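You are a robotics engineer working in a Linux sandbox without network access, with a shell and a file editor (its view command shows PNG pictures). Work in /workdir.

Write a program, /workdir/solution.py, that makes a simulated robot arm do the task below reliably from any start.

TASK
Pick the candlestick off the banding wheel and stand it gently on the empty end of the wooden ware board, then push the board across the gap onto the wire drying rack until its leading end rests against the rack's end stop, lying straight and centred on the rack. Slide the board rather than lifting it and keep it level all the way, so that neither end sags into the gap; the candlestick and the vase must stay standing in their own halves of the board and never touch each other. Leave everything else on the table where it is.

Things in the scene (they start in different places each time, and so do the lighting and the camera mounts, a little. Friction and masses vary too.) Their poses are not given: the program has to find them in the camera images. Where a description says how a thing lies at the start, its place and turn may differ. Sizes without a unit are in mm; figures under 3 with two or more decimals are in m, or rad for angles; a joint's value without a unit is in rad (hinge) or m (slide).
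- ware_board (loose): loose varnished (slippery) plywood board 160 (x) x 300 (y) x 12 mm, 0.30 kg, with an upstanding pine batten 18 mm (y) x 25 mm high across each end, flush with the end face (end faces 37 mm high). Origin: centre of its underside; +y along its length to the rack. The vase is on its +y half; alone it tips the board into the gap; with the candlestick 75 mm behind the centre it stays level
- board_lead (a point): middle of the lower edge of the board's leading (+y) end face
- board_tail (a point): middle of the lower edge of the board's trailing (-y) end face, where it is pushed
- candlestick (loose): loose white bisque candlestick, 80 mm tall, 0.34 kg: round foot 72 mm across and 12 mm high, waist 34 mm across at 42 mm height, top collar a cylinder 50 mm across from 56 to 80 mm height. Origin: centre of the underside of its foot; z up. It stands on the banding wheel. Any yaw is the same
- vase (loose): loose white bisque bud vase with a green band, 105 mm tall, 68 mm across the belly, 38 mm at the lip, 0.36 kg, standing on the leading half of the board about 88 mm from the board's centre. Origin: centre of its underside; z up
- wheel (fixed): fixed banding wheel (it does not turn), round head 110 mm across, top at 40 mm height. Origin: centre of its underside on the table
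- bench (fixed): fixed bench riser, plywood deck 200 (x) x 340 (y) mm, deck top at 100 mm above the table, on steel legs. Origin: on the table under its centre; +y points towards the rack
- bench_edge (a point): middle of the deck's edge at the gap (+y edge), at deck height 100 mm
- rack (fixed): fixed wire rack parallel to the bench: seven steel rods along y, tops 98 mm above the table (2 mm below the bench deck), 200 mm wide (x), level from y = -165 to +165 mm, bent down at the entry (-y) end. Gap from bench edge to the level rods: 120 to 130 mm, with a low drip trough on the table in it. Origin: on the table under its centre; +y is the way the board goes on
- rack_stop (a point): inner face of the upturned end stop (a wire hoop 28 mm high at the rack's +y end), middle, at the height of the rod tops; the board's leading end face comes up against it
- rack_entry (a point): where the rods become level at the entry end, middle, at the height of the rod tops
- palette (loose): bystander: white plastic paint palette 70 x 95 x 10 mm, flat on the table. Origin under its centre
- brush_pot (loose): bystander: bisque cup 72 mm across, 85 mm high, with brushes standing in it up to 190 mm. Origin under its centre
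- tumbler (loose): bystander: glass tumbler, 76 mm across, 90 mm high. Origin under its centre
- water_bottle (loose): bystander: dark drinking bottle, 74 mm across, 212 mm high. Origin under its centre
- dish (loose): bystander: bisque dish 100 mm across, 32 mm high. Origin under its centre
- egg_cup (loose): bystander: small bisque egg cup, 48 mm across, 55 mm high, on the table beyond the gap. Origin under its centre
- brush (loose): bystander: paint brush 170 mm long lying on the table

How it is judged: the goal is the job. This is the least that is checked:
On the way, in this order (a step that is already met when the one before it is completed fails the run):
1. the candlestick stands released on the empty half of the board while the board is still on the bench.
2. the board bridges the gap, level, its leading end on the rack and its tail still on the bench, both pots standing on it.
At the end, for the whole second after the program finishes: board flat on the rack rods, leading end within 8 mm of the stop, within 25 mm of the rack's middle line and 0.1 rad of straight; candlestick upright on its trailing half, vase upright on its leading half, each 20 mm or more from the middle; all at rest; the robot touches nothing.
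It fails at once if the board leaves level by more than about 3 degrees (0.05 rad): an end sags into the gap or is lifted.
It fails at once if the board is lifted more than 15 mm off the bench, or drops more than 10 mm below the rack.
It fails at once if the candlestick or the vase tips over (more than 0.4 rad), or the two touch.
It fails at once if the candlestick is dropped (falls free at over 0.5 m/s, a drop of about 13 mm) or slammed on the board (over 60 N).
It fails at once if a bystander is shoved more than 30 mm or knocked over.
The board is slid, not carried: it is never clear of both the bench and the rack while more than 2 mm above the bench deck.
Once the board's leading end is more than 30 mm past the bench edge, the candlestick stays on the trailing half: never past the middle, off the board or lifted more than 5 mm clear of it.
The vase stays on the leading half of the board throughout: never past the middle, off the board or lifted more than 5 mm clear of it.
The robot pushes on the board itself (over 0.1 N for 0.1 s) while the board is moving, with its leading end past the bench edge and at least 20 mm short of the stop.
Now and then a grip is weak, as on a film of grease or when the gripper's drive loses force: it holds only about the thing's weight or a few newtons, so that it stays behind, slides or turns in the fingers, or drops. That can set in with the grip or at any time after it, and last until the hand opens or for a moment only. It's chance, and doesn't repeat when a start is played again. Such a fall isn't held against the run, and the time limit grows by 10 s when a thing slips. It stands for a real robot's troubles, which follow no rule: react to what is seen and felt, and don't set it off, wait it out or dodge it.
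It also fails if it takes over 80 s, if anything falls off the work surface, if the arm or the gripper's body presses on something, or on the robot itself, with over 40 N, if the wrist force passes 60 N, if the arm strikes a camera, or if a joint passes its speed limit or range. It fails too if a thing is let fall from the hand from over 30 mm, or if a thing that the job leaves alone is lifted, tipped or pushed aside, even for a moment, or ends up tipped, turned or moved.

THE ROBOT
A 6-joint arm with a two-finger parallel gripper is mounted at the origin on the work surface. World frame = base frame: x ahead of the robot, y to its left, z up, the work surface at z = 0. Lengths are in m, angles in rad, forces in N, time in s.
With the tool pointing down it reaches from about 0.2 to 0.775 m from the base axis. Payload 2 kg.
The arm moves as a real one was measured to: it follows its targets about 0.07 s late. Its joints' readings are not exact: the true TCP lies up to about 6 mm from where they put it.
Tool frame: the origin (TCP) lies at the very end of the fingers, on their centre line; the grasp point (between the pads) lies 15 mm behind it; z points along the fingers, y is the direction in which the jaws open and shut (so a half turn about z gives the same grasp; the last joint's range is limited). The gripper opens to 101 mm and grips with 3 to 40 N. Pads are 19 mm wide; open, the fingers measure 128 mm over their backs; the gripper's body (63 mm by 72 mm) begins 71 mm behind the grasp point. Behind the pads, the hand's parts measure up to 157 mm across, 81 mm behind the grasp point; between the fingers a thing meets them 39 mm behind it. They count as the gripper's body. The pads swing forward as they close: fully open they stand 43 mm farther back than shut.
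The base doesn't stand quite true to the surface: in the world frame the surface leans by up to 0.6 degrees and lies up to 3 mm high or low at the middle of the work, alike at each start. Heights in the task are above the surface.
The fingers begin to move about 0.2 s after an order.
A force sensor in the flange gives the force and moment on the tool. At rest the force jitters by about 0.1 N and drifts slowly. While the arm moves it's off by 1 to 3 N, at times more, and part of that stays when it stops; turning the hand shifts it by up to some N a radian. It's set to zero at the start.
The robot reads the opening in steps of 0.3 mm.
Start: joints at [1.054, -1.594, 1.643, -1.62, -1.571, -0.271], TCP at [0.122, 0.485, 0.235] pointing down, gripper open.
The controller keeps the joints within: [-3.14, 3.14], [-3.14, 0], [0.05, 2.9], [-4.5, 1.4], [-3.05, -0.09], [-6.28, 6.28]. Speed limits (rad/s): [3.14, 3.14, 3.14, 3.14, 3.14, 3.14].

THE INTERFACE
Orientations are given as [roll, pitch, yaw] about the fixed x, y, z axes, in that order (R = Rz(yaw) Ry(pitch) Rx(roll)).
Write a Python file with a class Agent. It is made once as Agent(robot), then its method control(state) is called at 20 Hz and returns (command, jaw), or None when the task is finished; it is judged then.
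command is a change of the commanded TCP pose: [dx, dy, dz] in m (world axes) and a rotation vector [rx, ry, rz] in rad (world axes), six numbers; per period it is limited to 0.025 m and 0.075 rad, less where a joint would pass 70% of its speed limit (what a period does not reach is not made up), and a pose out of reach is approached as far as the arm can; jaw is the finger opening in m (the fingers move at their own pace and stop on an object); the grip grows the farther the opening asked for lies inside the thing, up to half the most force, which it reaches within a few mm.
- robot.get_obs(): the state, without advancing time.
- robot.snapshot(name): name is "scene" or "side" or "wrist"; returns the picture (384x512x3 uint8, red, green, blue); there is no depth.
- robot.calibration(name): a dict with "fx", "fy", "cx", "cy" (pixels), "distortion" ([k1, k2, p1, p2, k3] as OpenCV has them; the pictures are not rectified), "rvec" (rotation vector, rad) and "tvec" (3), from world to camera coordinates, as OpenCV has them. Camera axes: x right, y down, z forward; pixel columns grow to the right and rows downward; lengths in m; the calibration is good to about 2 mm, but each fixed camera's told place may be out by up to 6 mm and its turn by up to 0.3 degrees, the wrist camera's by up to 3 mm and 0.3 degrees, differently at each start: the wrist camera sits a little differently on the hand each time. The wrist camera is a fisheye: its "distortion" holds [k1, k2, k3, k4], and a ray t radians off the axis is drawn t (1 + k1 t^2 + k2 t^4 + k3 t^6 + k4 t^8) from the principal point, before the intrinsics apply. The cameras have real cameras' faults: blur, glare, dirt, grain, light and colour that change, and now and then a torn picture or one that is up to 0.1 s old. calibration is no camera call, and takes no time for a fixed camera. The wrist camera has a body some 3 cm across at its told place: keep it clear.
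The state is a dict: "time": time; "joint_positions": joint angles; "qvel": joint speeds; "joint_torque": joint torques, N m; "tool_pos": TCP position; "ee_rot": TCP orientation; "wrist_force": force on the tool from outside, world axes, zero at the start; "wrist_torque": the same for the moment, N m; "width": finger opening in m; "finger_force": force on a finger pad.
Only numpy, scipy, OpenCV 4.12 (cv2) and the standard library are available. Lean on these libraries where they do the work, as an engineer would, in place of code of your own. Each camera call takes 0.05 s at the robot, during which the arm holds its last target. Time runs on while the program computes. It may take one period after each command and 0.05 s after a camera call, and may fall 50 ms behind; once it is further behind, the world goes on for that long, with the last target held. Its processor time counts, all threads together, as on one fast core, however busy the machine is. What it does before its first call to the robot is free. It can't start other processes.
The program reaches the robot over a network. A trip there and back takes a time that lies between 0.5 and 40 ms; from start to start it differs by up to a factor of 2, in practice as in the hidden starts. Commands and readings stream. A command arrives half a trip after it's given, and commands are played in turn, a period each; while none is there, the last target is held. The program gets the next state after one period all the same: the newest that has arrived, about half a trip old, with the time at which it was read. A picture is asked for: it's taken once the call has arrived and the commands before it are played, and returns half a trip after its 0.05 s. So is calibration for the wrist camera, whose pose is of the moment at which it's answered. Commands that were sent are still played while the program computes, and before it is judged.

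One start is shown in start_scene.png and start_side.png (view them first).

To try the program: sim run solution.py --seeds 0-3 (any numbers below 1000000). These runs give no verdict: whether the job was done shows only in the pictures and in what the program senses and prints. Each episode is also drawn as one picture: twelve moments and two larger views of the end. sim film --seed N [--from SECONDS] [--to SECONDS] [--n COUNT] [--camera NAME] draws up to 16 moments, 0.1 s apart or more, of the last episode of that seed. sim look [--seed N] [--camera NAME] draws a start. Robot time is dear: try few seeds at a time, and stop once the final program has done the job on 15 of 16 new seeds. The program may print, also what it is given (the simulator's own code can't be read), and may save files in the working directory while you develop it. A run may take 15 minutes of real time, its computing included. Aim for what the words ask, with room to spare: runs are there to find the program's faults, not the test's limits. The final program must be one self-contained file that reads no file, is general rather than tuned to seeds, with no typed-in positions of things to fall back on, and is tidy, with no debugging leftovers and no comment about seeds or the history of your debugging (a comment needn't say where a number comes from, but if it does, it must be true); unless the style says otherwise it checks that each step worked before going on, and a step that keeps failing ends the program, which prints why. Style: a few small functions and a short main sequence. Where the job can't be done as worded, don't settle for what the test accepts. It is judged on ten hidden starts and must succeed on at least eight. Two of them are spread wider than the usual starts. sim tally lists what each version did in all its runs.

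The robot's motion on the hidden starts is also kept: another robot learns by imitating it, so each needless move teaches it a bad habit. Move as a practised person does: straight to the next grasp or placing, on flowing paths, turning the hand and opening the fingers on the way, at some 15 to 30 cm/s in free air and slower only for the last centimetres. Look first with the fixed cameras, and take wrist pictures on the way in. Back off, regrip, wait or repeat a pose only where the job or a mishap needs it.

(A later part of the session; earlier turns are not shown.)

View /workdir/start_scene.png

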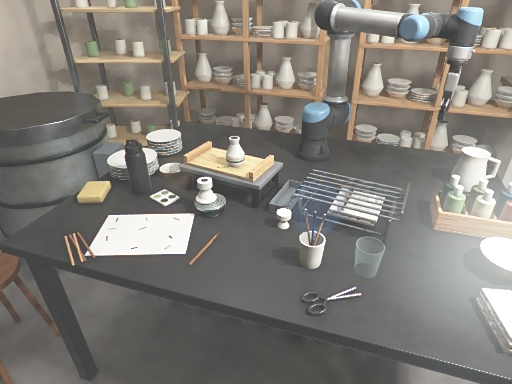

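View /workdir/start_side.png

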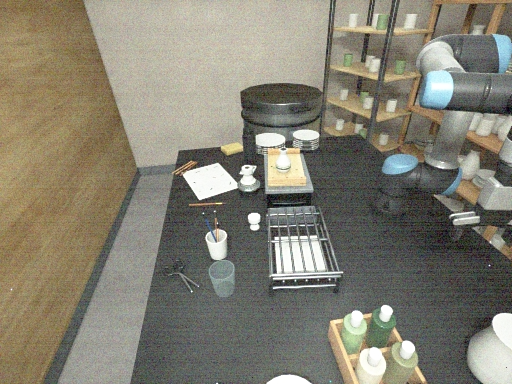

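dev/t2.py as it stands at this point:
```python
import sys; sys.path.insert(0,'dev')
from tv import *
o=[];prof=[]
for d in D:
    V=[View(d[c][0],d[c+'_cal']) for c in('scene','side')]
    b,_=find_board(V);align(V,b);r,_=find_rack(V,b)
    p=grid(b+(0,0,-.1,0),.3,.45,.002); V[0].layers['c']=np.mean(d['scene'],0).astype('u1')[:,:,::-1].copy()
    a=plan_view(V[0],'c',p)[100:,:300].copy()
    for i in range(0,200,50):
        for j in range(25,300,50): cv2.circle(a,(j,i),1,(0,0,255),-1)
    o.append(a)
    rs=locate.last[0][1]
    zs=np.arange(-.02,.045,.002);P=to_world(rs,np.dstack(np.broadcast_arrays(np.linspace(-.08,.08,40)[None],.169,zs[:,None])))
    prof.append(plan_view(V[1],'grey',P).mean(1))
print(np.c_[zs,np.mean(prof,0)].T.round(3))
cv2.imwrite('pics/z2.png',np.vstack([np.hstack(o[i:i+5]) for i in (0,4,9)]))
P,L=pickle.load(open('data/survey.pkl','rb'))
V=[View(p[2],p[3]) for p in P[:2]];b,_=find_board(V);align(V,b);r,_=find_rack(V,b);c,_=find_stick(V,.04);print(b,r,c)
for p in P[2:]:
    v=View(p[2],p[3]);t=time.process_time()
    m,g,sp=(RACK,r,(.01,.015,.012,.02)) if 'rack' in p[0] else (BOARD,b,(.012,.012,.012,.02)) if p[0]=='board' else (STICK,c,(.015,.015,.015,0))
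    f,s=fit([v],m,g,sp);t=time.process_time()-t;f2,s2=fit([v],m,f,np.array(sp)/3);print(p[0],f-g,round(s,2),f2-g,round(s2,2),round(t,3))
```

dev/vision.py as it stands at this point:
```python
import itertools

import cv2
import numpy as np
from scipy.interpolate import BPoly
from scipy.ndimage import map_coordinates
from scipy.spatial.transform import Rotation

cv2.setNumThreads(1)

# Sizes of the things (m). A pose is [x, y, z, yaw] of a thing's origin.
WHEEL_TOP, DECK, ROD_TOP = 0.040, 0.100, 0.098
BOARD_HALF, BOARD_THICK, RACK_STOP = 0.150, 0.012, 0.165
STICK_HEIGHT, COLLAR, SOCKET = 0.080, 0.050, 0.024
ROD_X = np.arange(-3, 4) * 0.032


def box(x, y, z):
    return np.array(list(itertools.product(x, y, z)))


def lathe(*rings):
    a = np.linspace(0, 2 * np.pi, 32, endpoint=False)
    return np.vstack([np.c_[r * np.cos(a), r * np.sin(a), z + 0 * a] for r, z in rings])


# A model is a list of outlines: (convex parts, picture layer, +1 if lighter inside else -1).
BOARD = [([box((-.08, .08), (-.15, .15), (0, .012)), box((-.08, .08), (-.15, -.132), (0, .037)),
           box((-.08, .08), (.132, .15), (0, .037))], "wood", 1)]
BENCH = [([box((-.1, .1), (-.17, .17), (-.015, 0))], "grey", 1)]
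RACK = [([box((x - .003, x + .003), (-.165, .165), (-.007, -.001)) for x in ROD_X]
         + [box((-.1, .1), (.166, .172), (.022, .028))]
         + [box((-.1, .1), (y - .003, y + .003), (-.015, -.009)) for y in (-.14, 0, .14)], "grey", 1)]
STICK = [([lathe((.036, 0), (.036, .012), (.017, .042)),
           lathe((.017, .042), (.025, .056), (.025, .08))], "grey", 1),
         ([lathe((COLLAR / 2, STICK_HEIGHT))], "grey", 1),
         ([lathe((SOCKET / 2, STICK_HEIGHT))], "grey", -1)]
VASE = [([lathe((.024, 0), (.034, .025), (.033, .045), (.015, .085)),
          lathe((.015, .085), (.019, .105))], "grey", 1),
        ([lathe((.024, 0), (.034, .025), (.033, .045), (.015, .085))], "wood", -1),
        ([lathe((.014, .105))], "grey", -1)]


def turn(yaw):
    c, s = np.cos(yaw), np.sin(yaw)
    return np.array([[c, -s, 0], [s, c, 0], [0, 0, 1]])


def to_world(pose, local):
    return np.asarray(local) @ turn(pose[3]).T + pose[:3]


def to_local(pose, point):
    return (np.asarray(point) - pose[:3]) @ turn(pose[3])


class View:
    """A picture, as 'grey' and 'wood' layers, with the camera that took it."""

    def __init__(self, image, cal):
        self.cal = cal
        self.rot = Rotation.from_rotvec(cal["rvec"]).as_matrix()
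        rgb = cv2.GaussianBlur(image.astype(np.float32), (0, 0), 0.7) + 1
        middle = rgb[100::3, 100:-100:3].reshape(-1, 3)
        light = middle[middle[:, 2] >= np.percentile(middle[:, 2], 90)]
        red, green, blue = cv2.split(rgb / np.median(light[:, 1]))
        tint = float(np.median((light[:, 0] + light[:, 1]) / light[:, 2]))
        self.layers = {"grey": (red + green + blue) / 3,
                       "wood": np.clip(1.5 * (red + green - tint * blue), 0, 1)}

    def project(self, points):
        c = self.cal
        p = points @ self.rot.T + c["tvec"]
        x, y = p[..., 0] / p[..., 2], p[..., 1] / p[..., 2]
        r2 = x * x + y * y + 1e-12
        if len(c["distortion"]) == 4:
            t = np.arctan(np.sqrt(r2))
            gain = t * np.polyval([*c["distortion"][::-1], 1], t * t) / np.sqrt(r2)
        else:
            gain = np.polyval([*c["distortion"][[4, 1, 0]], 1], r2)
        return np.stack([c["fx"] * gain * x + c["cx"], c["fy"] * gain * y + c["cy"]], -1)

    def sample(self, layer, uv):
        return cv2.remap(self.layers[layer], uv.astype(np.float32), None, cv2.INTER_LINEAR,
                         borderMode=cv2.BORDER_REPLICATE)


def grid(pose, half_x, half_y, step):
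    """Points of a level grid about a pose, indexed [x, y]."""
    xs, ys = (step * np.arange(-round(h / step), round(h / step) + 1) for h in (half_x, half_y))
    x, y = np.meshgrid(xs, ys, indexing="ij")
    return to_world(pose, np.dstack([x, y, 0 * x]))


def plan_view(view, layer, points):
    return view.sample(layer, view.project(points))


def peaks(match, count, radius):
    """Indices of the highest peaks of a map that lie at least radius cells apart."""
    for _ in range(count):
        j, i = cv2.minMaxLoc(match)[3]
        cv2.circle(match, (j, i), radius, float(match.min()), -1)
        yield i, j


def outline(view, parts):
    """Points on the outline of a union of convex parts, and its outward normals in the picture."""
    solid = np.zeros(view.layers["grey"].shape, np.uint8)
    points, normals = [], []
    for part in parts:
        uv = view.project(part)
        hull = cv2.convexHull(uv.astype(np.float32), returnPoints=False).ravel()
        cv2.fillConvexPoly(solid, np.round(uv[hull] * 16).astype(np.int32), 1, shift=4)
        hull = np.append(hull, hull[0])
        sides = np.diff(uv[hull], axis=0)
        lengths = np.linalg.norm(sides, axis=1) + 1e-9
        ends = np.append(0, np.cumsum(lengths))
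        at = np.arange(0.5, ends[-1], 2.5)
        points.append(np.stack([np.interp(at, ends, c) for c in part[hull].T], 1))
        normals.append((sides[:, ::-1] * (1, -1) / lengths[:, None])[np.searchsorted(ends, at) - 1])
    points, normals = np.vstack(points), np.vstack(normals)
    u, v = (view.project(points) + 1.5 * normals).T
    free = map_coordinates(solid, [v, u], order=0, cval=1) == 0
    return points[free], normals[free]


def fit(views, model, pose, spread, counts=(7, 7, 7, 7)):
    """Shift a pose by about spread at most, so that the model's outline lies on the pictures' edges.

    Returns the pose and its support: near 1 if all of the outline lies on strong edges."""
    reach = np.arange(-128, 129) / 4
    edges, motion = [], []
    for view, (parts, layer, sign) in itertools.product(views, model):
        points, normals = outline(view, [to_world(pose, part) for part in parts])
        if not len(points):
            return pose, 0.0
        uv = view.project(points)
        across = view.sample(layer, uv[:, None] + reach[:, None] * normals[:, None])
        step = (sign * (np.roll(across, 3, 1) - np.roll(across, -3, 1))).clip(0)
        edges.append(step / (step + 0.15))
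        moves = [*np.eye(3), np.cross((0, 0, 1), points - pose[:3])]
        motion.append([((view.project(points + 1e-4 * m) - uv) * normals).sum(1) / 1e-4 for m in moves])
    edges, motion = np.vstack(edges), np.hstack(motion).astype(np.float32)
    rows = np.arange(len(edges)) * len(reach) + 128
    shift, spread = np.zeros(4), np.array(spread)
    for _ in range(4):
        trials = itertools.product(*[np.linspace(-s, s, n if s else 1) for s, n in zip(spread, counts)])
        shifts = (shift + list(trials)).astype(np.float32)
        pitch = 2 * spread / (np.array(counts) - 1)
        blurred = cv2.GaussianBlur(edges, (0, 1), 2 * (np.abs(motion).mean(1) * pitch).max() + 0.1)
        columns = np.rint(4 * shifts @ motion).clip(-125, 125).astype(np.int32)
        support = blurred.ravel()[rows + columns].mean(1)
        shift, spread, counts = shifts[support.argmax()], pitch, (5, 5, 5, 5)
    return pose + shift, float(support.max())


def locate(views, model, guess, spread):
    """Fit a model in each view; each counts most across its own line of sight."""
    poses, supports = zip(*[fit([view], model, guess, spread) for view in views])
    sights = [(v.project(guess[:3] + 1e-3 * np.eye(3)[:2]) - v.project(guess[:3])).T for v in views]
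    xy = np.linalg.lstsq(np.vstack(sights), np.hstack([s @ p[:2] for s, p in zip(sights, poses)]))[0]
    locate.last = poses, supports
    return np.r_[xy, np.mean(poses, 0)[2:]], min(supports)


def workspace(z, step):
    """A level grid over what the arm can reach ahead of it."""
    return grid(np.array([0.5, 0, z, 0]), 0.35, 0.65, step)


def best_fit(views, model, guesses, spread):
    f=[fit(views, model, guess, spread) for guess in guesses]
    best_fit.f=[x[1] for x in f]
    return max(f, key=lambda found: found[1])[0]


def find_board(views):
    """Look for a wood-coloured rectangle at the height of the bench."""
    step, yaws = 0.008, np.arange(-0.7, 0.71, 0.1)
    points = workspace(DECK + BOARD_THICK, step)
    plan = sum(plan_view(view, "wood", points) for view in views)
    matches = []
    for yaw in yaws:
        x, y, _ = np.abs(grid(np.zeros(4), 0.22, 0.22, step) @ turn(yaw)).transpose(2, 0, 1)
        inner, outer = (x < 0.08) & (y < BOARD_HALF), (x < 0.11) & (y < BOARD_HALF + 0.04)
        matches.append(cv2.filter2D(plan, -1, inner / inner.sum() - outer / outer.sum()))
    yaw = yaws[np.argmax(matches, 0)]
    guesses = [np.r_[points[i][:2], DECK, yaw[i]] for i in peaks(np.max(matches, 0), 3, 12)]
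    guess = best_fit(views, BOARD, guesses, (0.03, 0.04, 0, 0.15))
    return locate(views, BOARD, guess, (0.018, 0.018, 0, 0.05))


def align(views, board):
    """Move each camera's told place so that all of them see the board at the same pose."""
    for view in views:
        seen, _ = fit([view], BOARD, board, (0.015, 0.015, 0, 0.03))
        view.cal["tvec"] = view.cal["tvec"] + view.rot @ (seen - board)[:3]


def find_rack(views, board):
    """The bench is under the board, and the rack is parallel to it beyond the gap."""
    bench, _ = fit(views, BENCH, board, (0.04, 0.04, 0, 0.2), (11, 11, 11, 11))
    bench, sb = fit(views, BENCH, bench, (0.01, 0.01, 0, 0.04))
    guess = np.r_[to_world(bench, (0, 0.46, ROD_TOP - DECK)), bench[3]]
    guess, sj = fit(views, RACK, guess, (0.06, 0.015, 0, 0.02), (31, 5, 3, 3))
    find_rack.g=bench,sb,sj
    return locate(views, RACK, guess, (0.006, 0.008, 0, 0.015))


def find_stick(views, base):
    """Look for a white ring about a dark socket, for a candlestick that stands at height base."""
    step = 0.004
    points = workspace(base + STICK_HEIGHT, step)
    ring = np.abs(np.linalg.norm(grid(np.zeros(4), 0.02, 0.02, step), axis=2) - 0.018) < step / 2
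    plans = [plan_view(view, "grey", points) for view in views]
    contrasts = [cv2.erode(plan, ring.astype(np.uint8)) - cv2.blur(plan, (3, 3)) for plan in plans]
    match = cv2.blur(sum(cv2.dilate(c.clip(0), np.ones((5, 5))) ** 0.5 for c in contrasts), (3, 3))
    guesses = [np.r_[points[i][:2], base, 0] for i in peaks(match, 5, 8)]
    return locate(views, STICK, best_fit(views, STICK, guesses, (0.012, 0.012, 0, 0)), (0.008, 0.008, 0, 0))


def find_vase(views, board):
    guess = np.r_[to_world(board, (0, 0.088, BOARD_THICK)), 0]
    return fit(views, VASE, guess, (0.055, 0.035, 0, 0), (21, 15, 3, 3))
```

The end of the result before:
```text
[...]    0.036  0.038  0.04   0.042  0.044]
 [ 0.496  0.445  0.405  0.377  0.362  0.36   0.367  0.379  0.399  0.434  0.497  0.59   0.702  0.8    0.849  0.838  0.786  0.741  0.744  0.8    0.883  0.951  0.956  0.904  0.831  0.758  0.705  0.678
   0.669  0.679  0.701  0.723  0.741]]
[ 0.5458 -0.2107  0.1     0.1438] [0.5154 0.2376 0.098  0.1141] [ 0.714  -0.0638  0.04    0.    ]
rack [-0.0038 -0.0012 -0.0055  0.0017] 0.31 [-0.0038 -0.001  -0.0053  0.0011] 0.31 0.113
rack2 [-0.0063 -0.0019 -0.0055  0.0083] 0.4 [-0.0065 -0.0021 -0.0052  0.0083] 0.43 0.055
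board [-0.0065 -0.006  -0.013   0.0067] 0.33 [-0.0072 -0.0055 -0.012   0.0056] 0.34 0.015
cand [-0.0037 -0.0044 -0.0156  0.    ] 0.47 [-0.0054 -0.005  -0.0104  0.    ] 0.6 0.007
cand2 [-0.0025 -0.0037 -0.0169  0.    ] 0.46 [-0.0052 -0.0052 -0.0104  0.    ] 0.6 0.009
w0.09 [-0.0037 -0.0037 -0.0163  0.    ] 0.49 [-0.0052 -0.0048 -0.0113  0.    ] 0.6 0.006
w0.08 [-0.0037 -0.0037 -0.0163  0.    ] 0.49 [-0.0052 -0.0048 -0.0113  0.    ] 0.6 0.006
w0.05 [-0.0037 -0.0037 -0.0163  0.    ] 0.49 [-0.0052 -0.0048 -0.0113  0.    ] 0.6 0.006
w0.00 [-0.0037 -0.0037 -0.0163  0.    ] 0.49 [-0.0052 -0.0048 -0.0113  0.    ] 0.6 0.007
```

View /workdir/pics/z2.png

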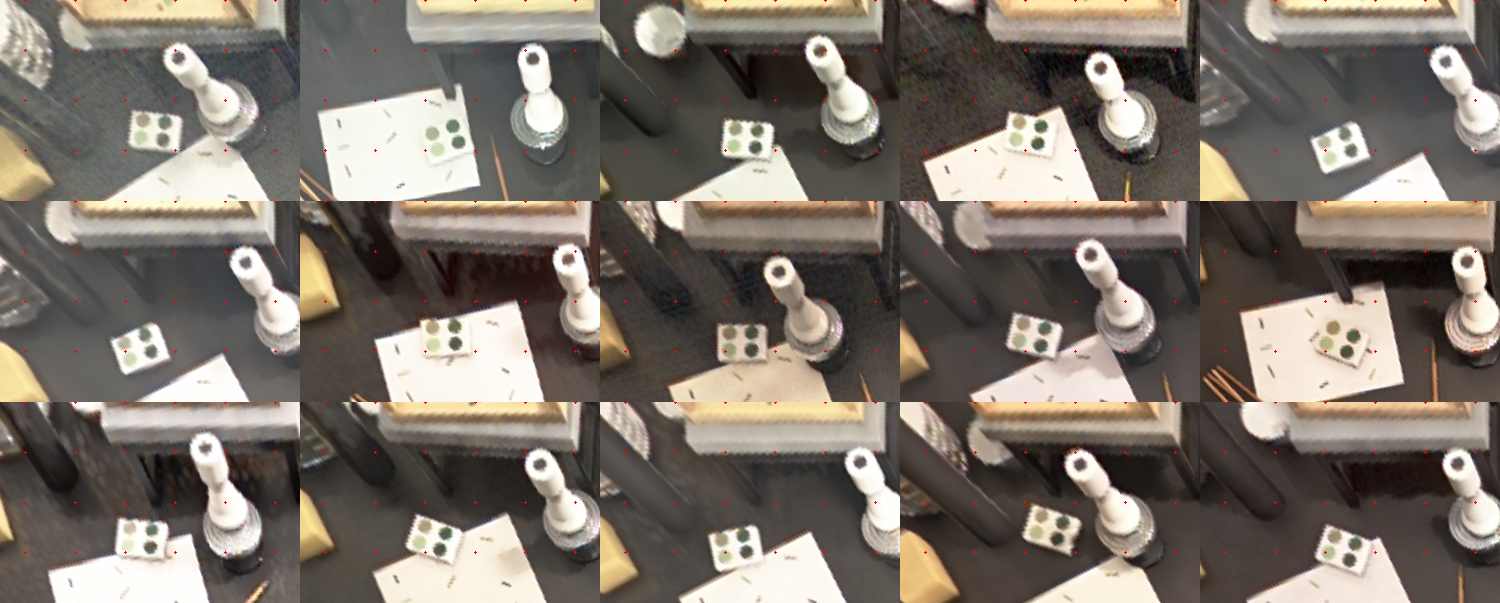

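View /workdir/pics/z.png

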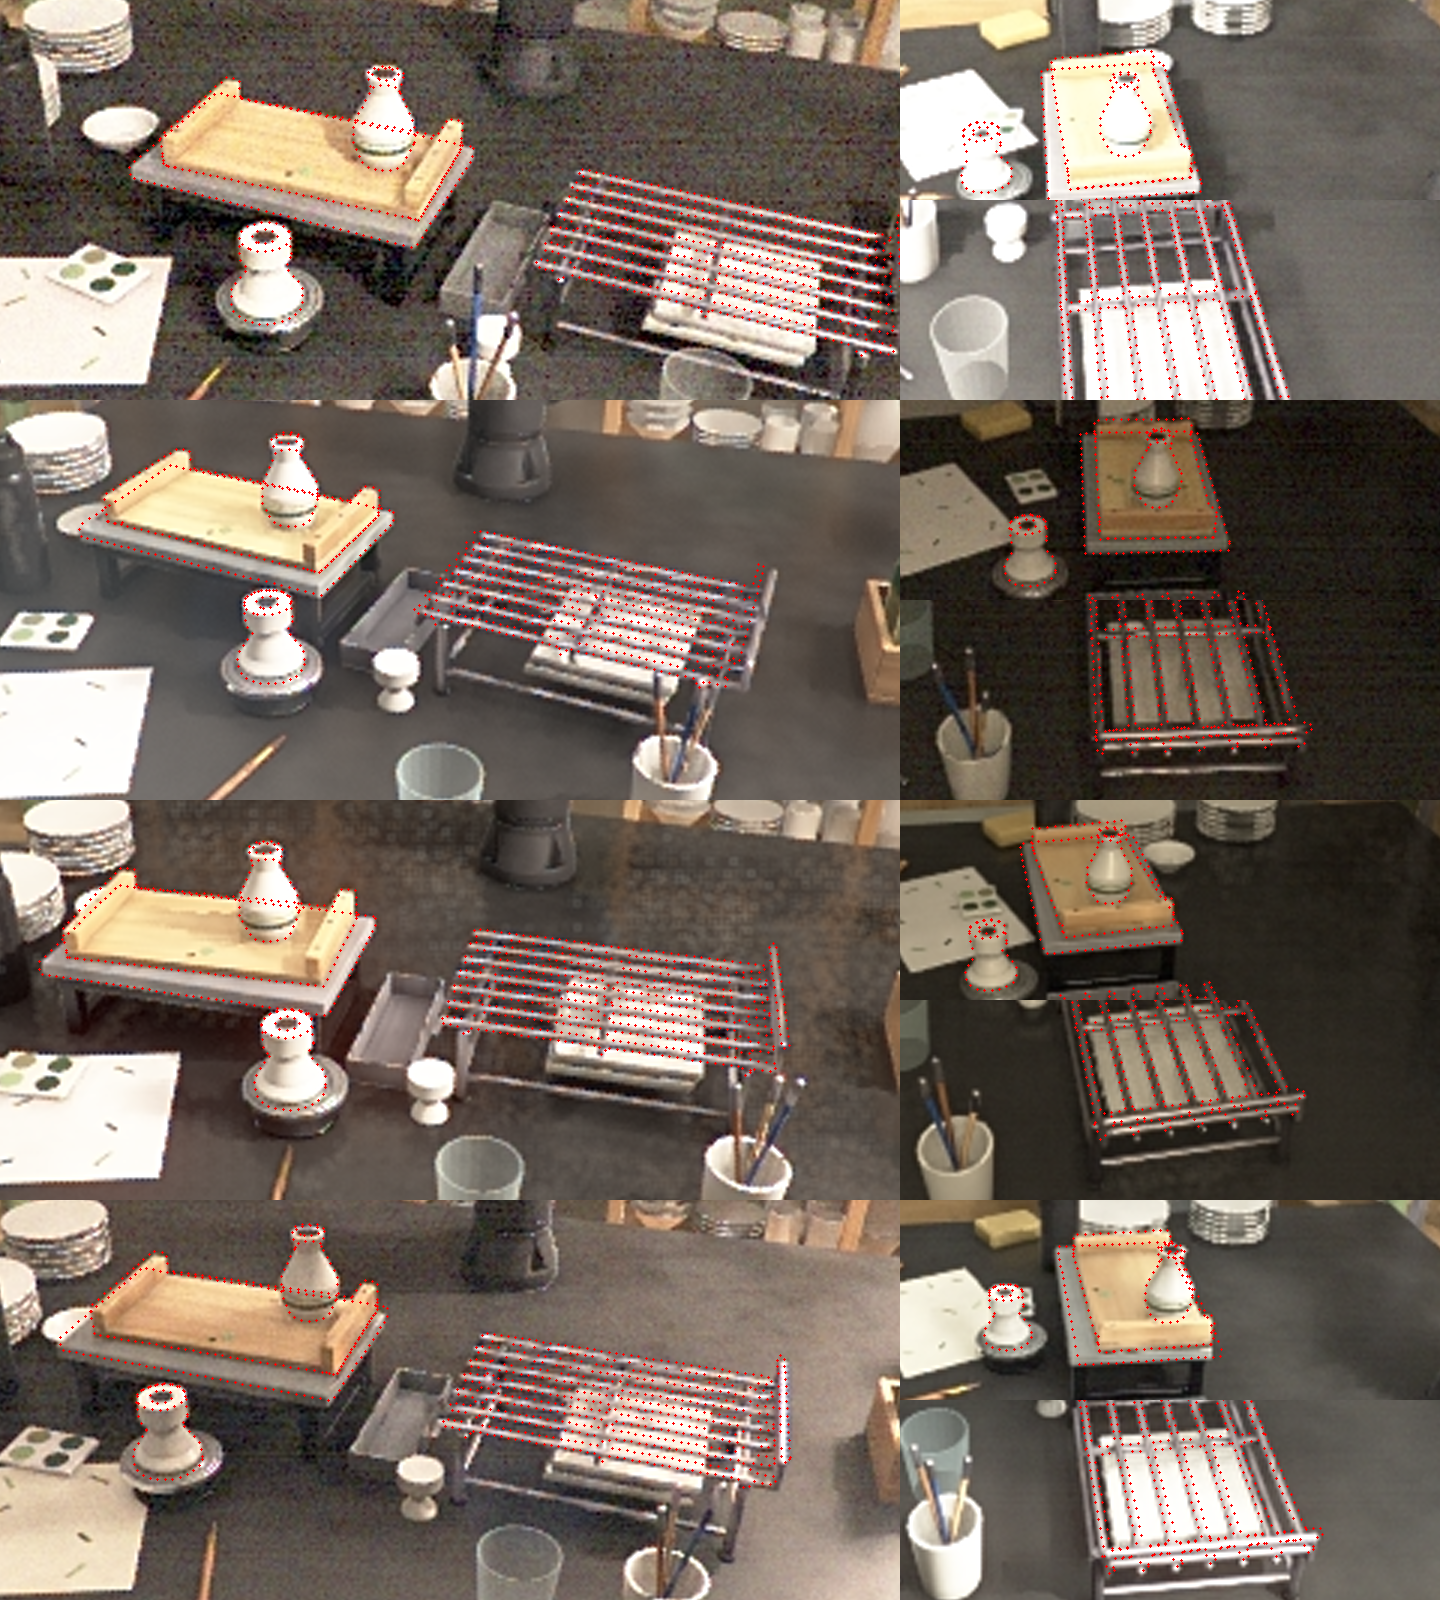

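```bash
cd /workdir; python - <<'E'
s=open('dev/vision.py').read()
a=s.index('RACK = [(');b=s.index('STICK = [(')
s=s[:a]+'''RODS = [([box((x - .003, x + .003), (-.165, .165), (-.007, -.001)) for x in ROD_X], "grey", 1)]
HOOP = [([box((-.1, .1), (.166, .172), (z - .003, z + .003)) for z in (.009, .024)], "grey", 1)]
'''+s[b:]
a=s.index('    guess, sj =');b=s.index('def find_stick')
s=s[:a]+'''    guess, sj = fit(views, RODS + HOOP, guess, (0.06, 0.01, 0, 0.02), (31, 3, 3, 3))
    rack, support = locate(views, RODS + HOOP, guess, (0.006, 0.006, 0, 0.015))
    find_rack.g=bench,sb,sj
    l=locate.last
    hoop, sh = locate(views, HOOP, rack, (0, 0.018, 0, 0))
    print('      hoop',[round(to_local(bench,p[:3])[1],4) for p in (*locate.last[0],hoop,rack)],np.round(locate.last[1],2))
    locate.last=l
    return hoop, support


'''+s[b:]
s=s.replace("(0, 0.088, BOARD_THICK)","(0, 0.07, BOARD_THICK)").replace("(0.055, 0.035, 0, 0), (21, 15, 3, 3))","(0.055, 0.045, 0, 0), (21, 17, 3, 3))")
s=s.replace("shift, spread, counts = shifts[support.argmax()], pitch, (5, 5, 5, 5)","shift, spread, counts = shifts[support.argmax()], 1.2 * pitch, (5, 5, 5, 5)").replace("for _ in range(4):\n        trials","for _ in range(5):\n        trials")
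open('dev/vision.py','w').write(s)
E
sed -i 's/(RACK,/(RODS+HOOP,/g' dev/tv.py dev/t2.py; python dev/tv.py 8 | cut -c1-260 | sed 's/stick.*vase/vase/'; python dev/t2.py | tail -9
```

View /workdir/pics/z.png

```text
      hoop [np.float64(0.4671), np.float64(0.4536), np.float64(0.4629), np.float64(0.4611)] [0.57 0.59]
T [0.01 0.06 0.06 0.04] b [ 0.4654 -0.2561  0.1    -0.2147] in rack [ 0.0042 -0.4766] -0.049 vase [-0.0122  0.0399] 0.31
    [-0.015  -0.0106  0.0006] [0.57 0.65] [0.0004 0.0112 0.0135] [0.38 0.31] [ 0.0077 -0.0065  0.    ] [0.56 0.48] bench [0.0049 0.4629] [-0.0033  0.4107  0.3268]
      hoop [np.float64(0.4531), np.float64(0.4463), np.float64(0.4506), np.float64(0.4495)] [0.23 0.34]
T [0.01 0.04 0.07 0.05] b [ 0.5273 -0.1746  0.1     0.1572] in rack [-0.0059 -0.4455] -0.01 vase [0.0159 0.0517] 0.3
    [0.012  0.0014 0.0237] [0.58 0.65] [-0.008   0.0058  0.0105] [0.53 0.45] [-0.0024 -0.0057  0.    ] [0.6  0.49] bench [0.0024 0.4506] [-0.0049  0.4955  0.4028]
      hoop [np.float64(0.4591), np.float64(0.4548), np.float64(0.4577), np.float64(0.457)] [0.39 0.66]
T [0.01 0.07 0.14 0.07] b [ 0.4473 -0.1677  0.1    -0.1296] in rack [-0.0044 -0.4508] 0.011 vase [0.0035 0.0387] 0.3
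    [-0.004  -0.006   0.0049] [0.54 0.66] [-0.0051  0.0042  0.0122] [0.38 0.35] [0.002  0.0036 0.    ] [0.58 0.56] bench [0.0049 0.4577] [-0.0118  0.4437  0.3237]
      hoop [np.float64(0.4655), np.float64(0.4502), np.float64(0.4601), np.float64(0.453)] [0.2  0.46]
T [0.02 0.11 0.12 0.06] b [ 0.5041 -0.1637  0.1    -0.0266] in rack [ 0.0027 -0.4496] 0.045 vase [-0.007   0.0785] 0.33
    [-0.0013 -0.0105  0.006 ] [0.58 0.45] [-0.0039  0.0043  0.0029] [0.43 0.34] [0.001  0.0097 0.    ] [0.57 0.23] bench [-0.0055  0.4601] [-0.0011  0.5548  0.3766]
      hoop [np.float64(0.4606), np.float64(0.4464), np.float64(0.4559), np.float64(0.4606)] [0.49 0.67]
T [0.02 0.08 0.08 0.07] b [ 0.4148 -0.2558  0.1    -0.156 ] in rack [-0.0054 -0.4489] -0.013 vase [-0.0026  0.068 ] 0.4
    [-0.0147 -0.0136  0.0038] [0.56 0.71] [-0.0021  0.0009  0.0018] [0.4  0.24] [0.0084 0.0034 0.    ] [0.57 0.61] bench [0.0017 0.4559] [0.0028 0.4416 0.3264]
      hoop [np.float64(0.4562), np.float64(0.4623), np.float64(0.4579), np.float64(0.4578)] [0.4  0.59]
T [0.01 0.09 0.1  0.07] b [ 0.5115 -0.2873  0.1     0.0836] in rack [ 0.0023 -0.4552] 0.05 vase [-0.0074  0.0642] 0.42
    [0.0072 0.0037 0.0183] [0.54 0.68] [-0.0036 -0.0063  0.0162] [0.39 0.28] [-0.0028  0.0053  0.    ] [0.57 0.43] bench [-0.0027  0.4579] [-0.0116  0.4596  0.3236]
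      hoop [np.float64(0.463), np.float64(0.4565), np.float64(0.461), np.float64(0.4601)] [0.52 0.49]
T [0.02 0.1  0.08 0.06] b [ 0.4483 -0.2559  0.1     0.0022] in rack [-0.03   -0.4481] 0.024 vase [-0.0302  0.08  ] 0.25
    [ 0.006  -0.0083  0.0248] [0.58 0.57] [-0.0078  0.005   0.0231] [0.46 0.34] [0.0022 0.0033 0.    ] [0.59 0.43] bench [0.0036 0.461 ] [0.0249 0.4161 0.3327]
      hoop [np.float64(0.4652), np.float64(0.4552), np.float64(0.4621), np.float64(0.4612)] [0.41 0.56]
T [0.01 0.08 0.08 0.06] b [ 0.4619 -0.2305  0.1    -0.0877] in rack [-0.007  -0.4644] 0.0 vase [0.0083 0.0607] 0.36
    [-0.012  -0.0031  0.0111] [0.58 0.61] [0.0001 0.0095 0.0142] [0.37 0.32] [0.0121 0.0081 0.    ] [0.59 0.42] bench [-0.0016  0.4621] [-0.0013  0.4171  0.3271]
      hoop [np.float64(0.4616), np.float64(0.4472), np.float64(0.4567), np.float64(0.4548)] [0.38 0.41]
T [0.02 0.1  0.12 0.07] b [ 0.5453 -0.2105  0.1     0.1481] in rack [-0.0202 -0.4498] 0.036 vase [0.0244 0.0822] 0.34
    [-0.0039 -0.0169  0.0109] [0.56 0.65] [-0.0044  0.011   0.0028] [0.45 0.32] [0.004  0.0004 0.    ] [0.58 0.53] bench [0.0049 0.4567] [0.0039 0.4246 0.375 ]
      hoop [np.float64(0.4528), np.float64(0.4578), np.float64(0.4546), np.float64(0.4549)] [0.37 0.65]
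T [0.03 0.11 0.11 0.07] b [ 0.4414 -0.2416  0.1     0.0899] in rack [-0.0136 -0.4612] -0.015 vase [0.0071 0.0221] 0.24
    [0.0121 0.012  0.0091] [0.41 0.64] [ 0.0047 -0.0051  0.0049] [0.38 0.38] [0.0062 0.0009 0.    ] [0.56 0.51] bench [0.0016 0.4546] [-0.004   0.4457  0.3584]
      hoop [np.float64(0.4534), np.float64(0.4483), np.float64(0.4519), np.float64(0.4529)] [0.49 0.65]
T [0.01 0.09 0.1  0.07] b [ 0.4953 -0.2452  0.1    -0.0702] in rack [ 0.0007 -0.4451] 0.046 vase [0.0086 0.0542] 0.34
    [ 0.0035 -0.0025  0.0078] [0.53 0.69] [ 0.0003  0.0045 -0.0006] [0.39 0.26] [0.0036 0.0007 0.    ] [0.57 0.45] bench [-0.0001  0.4519] [-0.0029  0.4339  0.3166]
      hoop [np.float64(0.4483), np.float64(0.4523), np.float64(0.4494), np.float64(0.4496)] [0.44 0.43]
T [0.02 0.09 0.1  0.05] b [ 0.461  -0.2422  0.1    -0.1168] in rack [-0.0093 -0.4562] -0.006 vase [-0.0044  0.0754] 0.42
    [ 0.0087  0.0055 -0.0062] [0.57 0.66] [-0.0005 -0.0045  0.0017] [0.48 0.35] [-0.      0.0056  0.    ] [0.53 0.51] bench [-0.0033  0.4494] [-0.0027  0.4786  0.4076]
      hoop [np.float64(0.462), np.float64(0.4577), np.float64(0.4608), np.float64(0.4604)] [0.53 0.65]
T [0.01 0.05 0.05 0.03] b [ 0.4264 -0.2815  0.1    -0.1322] in rack [ 0.0082 -0.4679] 0.03 vase [-0.0057  0.0548] 0.41
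    [-0.0074 -0.003   0.0016] [0.56 0.65] [-0.002   0.0041  0.0034] [0.44 0.32] [0.002 0.002 0.   ] [0.59 0.58] bench [-0.0044  0.4608] [-0.0025  0.4709  0.3723]
      hoop [np.float64(0.459), np.float64(0.4605), np.float64(0.4595), np.float64(0.4597)] [0.42 0.57]
T [0.01 0.05 0.06 0.03] b [ 0.4509 -0.1857  0.1    -0.0985] in rack [-0.0082 -0.4635] -0.017 vase [0.0114 0.0316] 0.28
    [0.003  0.0056 0.0041] [0.57 0.66] [-0.002  -0.0005  0.0073] [0.46 0.38] [ 0.0039 -0.0061  0.    ] [0.55 0.59] bench [-0.0048  0.4595] [-0.0011  0.4724  0.419 ]
rack [-0.0007 -0.0018 -0.0063  0.0024] 0.35 [-0.0006 -0.0019 -0.0064  0.0031] 0.35 0.137
rack2 [0. 0. 0. 0.] 0.0 [0. 0. 0. 0.] 0.0 0.017
board [-0.0059 -0.0066 -0.013   0.0006] 0.33 [-0.0063 -0.0064 -0.0127 -0.0002] 0.34 0.021
cand [-0.002  -0.0043 -0.0167  0.    ] 0.5 [-0.0043 -0.0049 -0.0101  0.    ] 0.6 0.01
cand2 [-0.002  -0.0039 -0.0154  0.    ] 0.49 [-0.004  -0.005  -0.0101  0.    ] 0.6 0.008
w0.09 [-0.002  -0.0036 -0.0178  0.    ] 0.51 [-0.0039 -0.0048 -0.012   0.    ] 0.6 0.009
w0.08 [-0.002  -0.0036 -0.0178  0.    ] 0.52 [-0.0039 -0.0048 -0.012   0.    ] 0.6 0.008
w0.05 [-0.002  -0.0036 -0.0178  0.    ] 0.52 [-0.0039 -0.0048 -0.012   0.    ] 0.6 0.005
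w0.00 [-0.002  -0.0036 -0.018   0.    ] 0.52 [-0.0041 -0.0047 -0.0109  0.    ] 0.6 0.006
```

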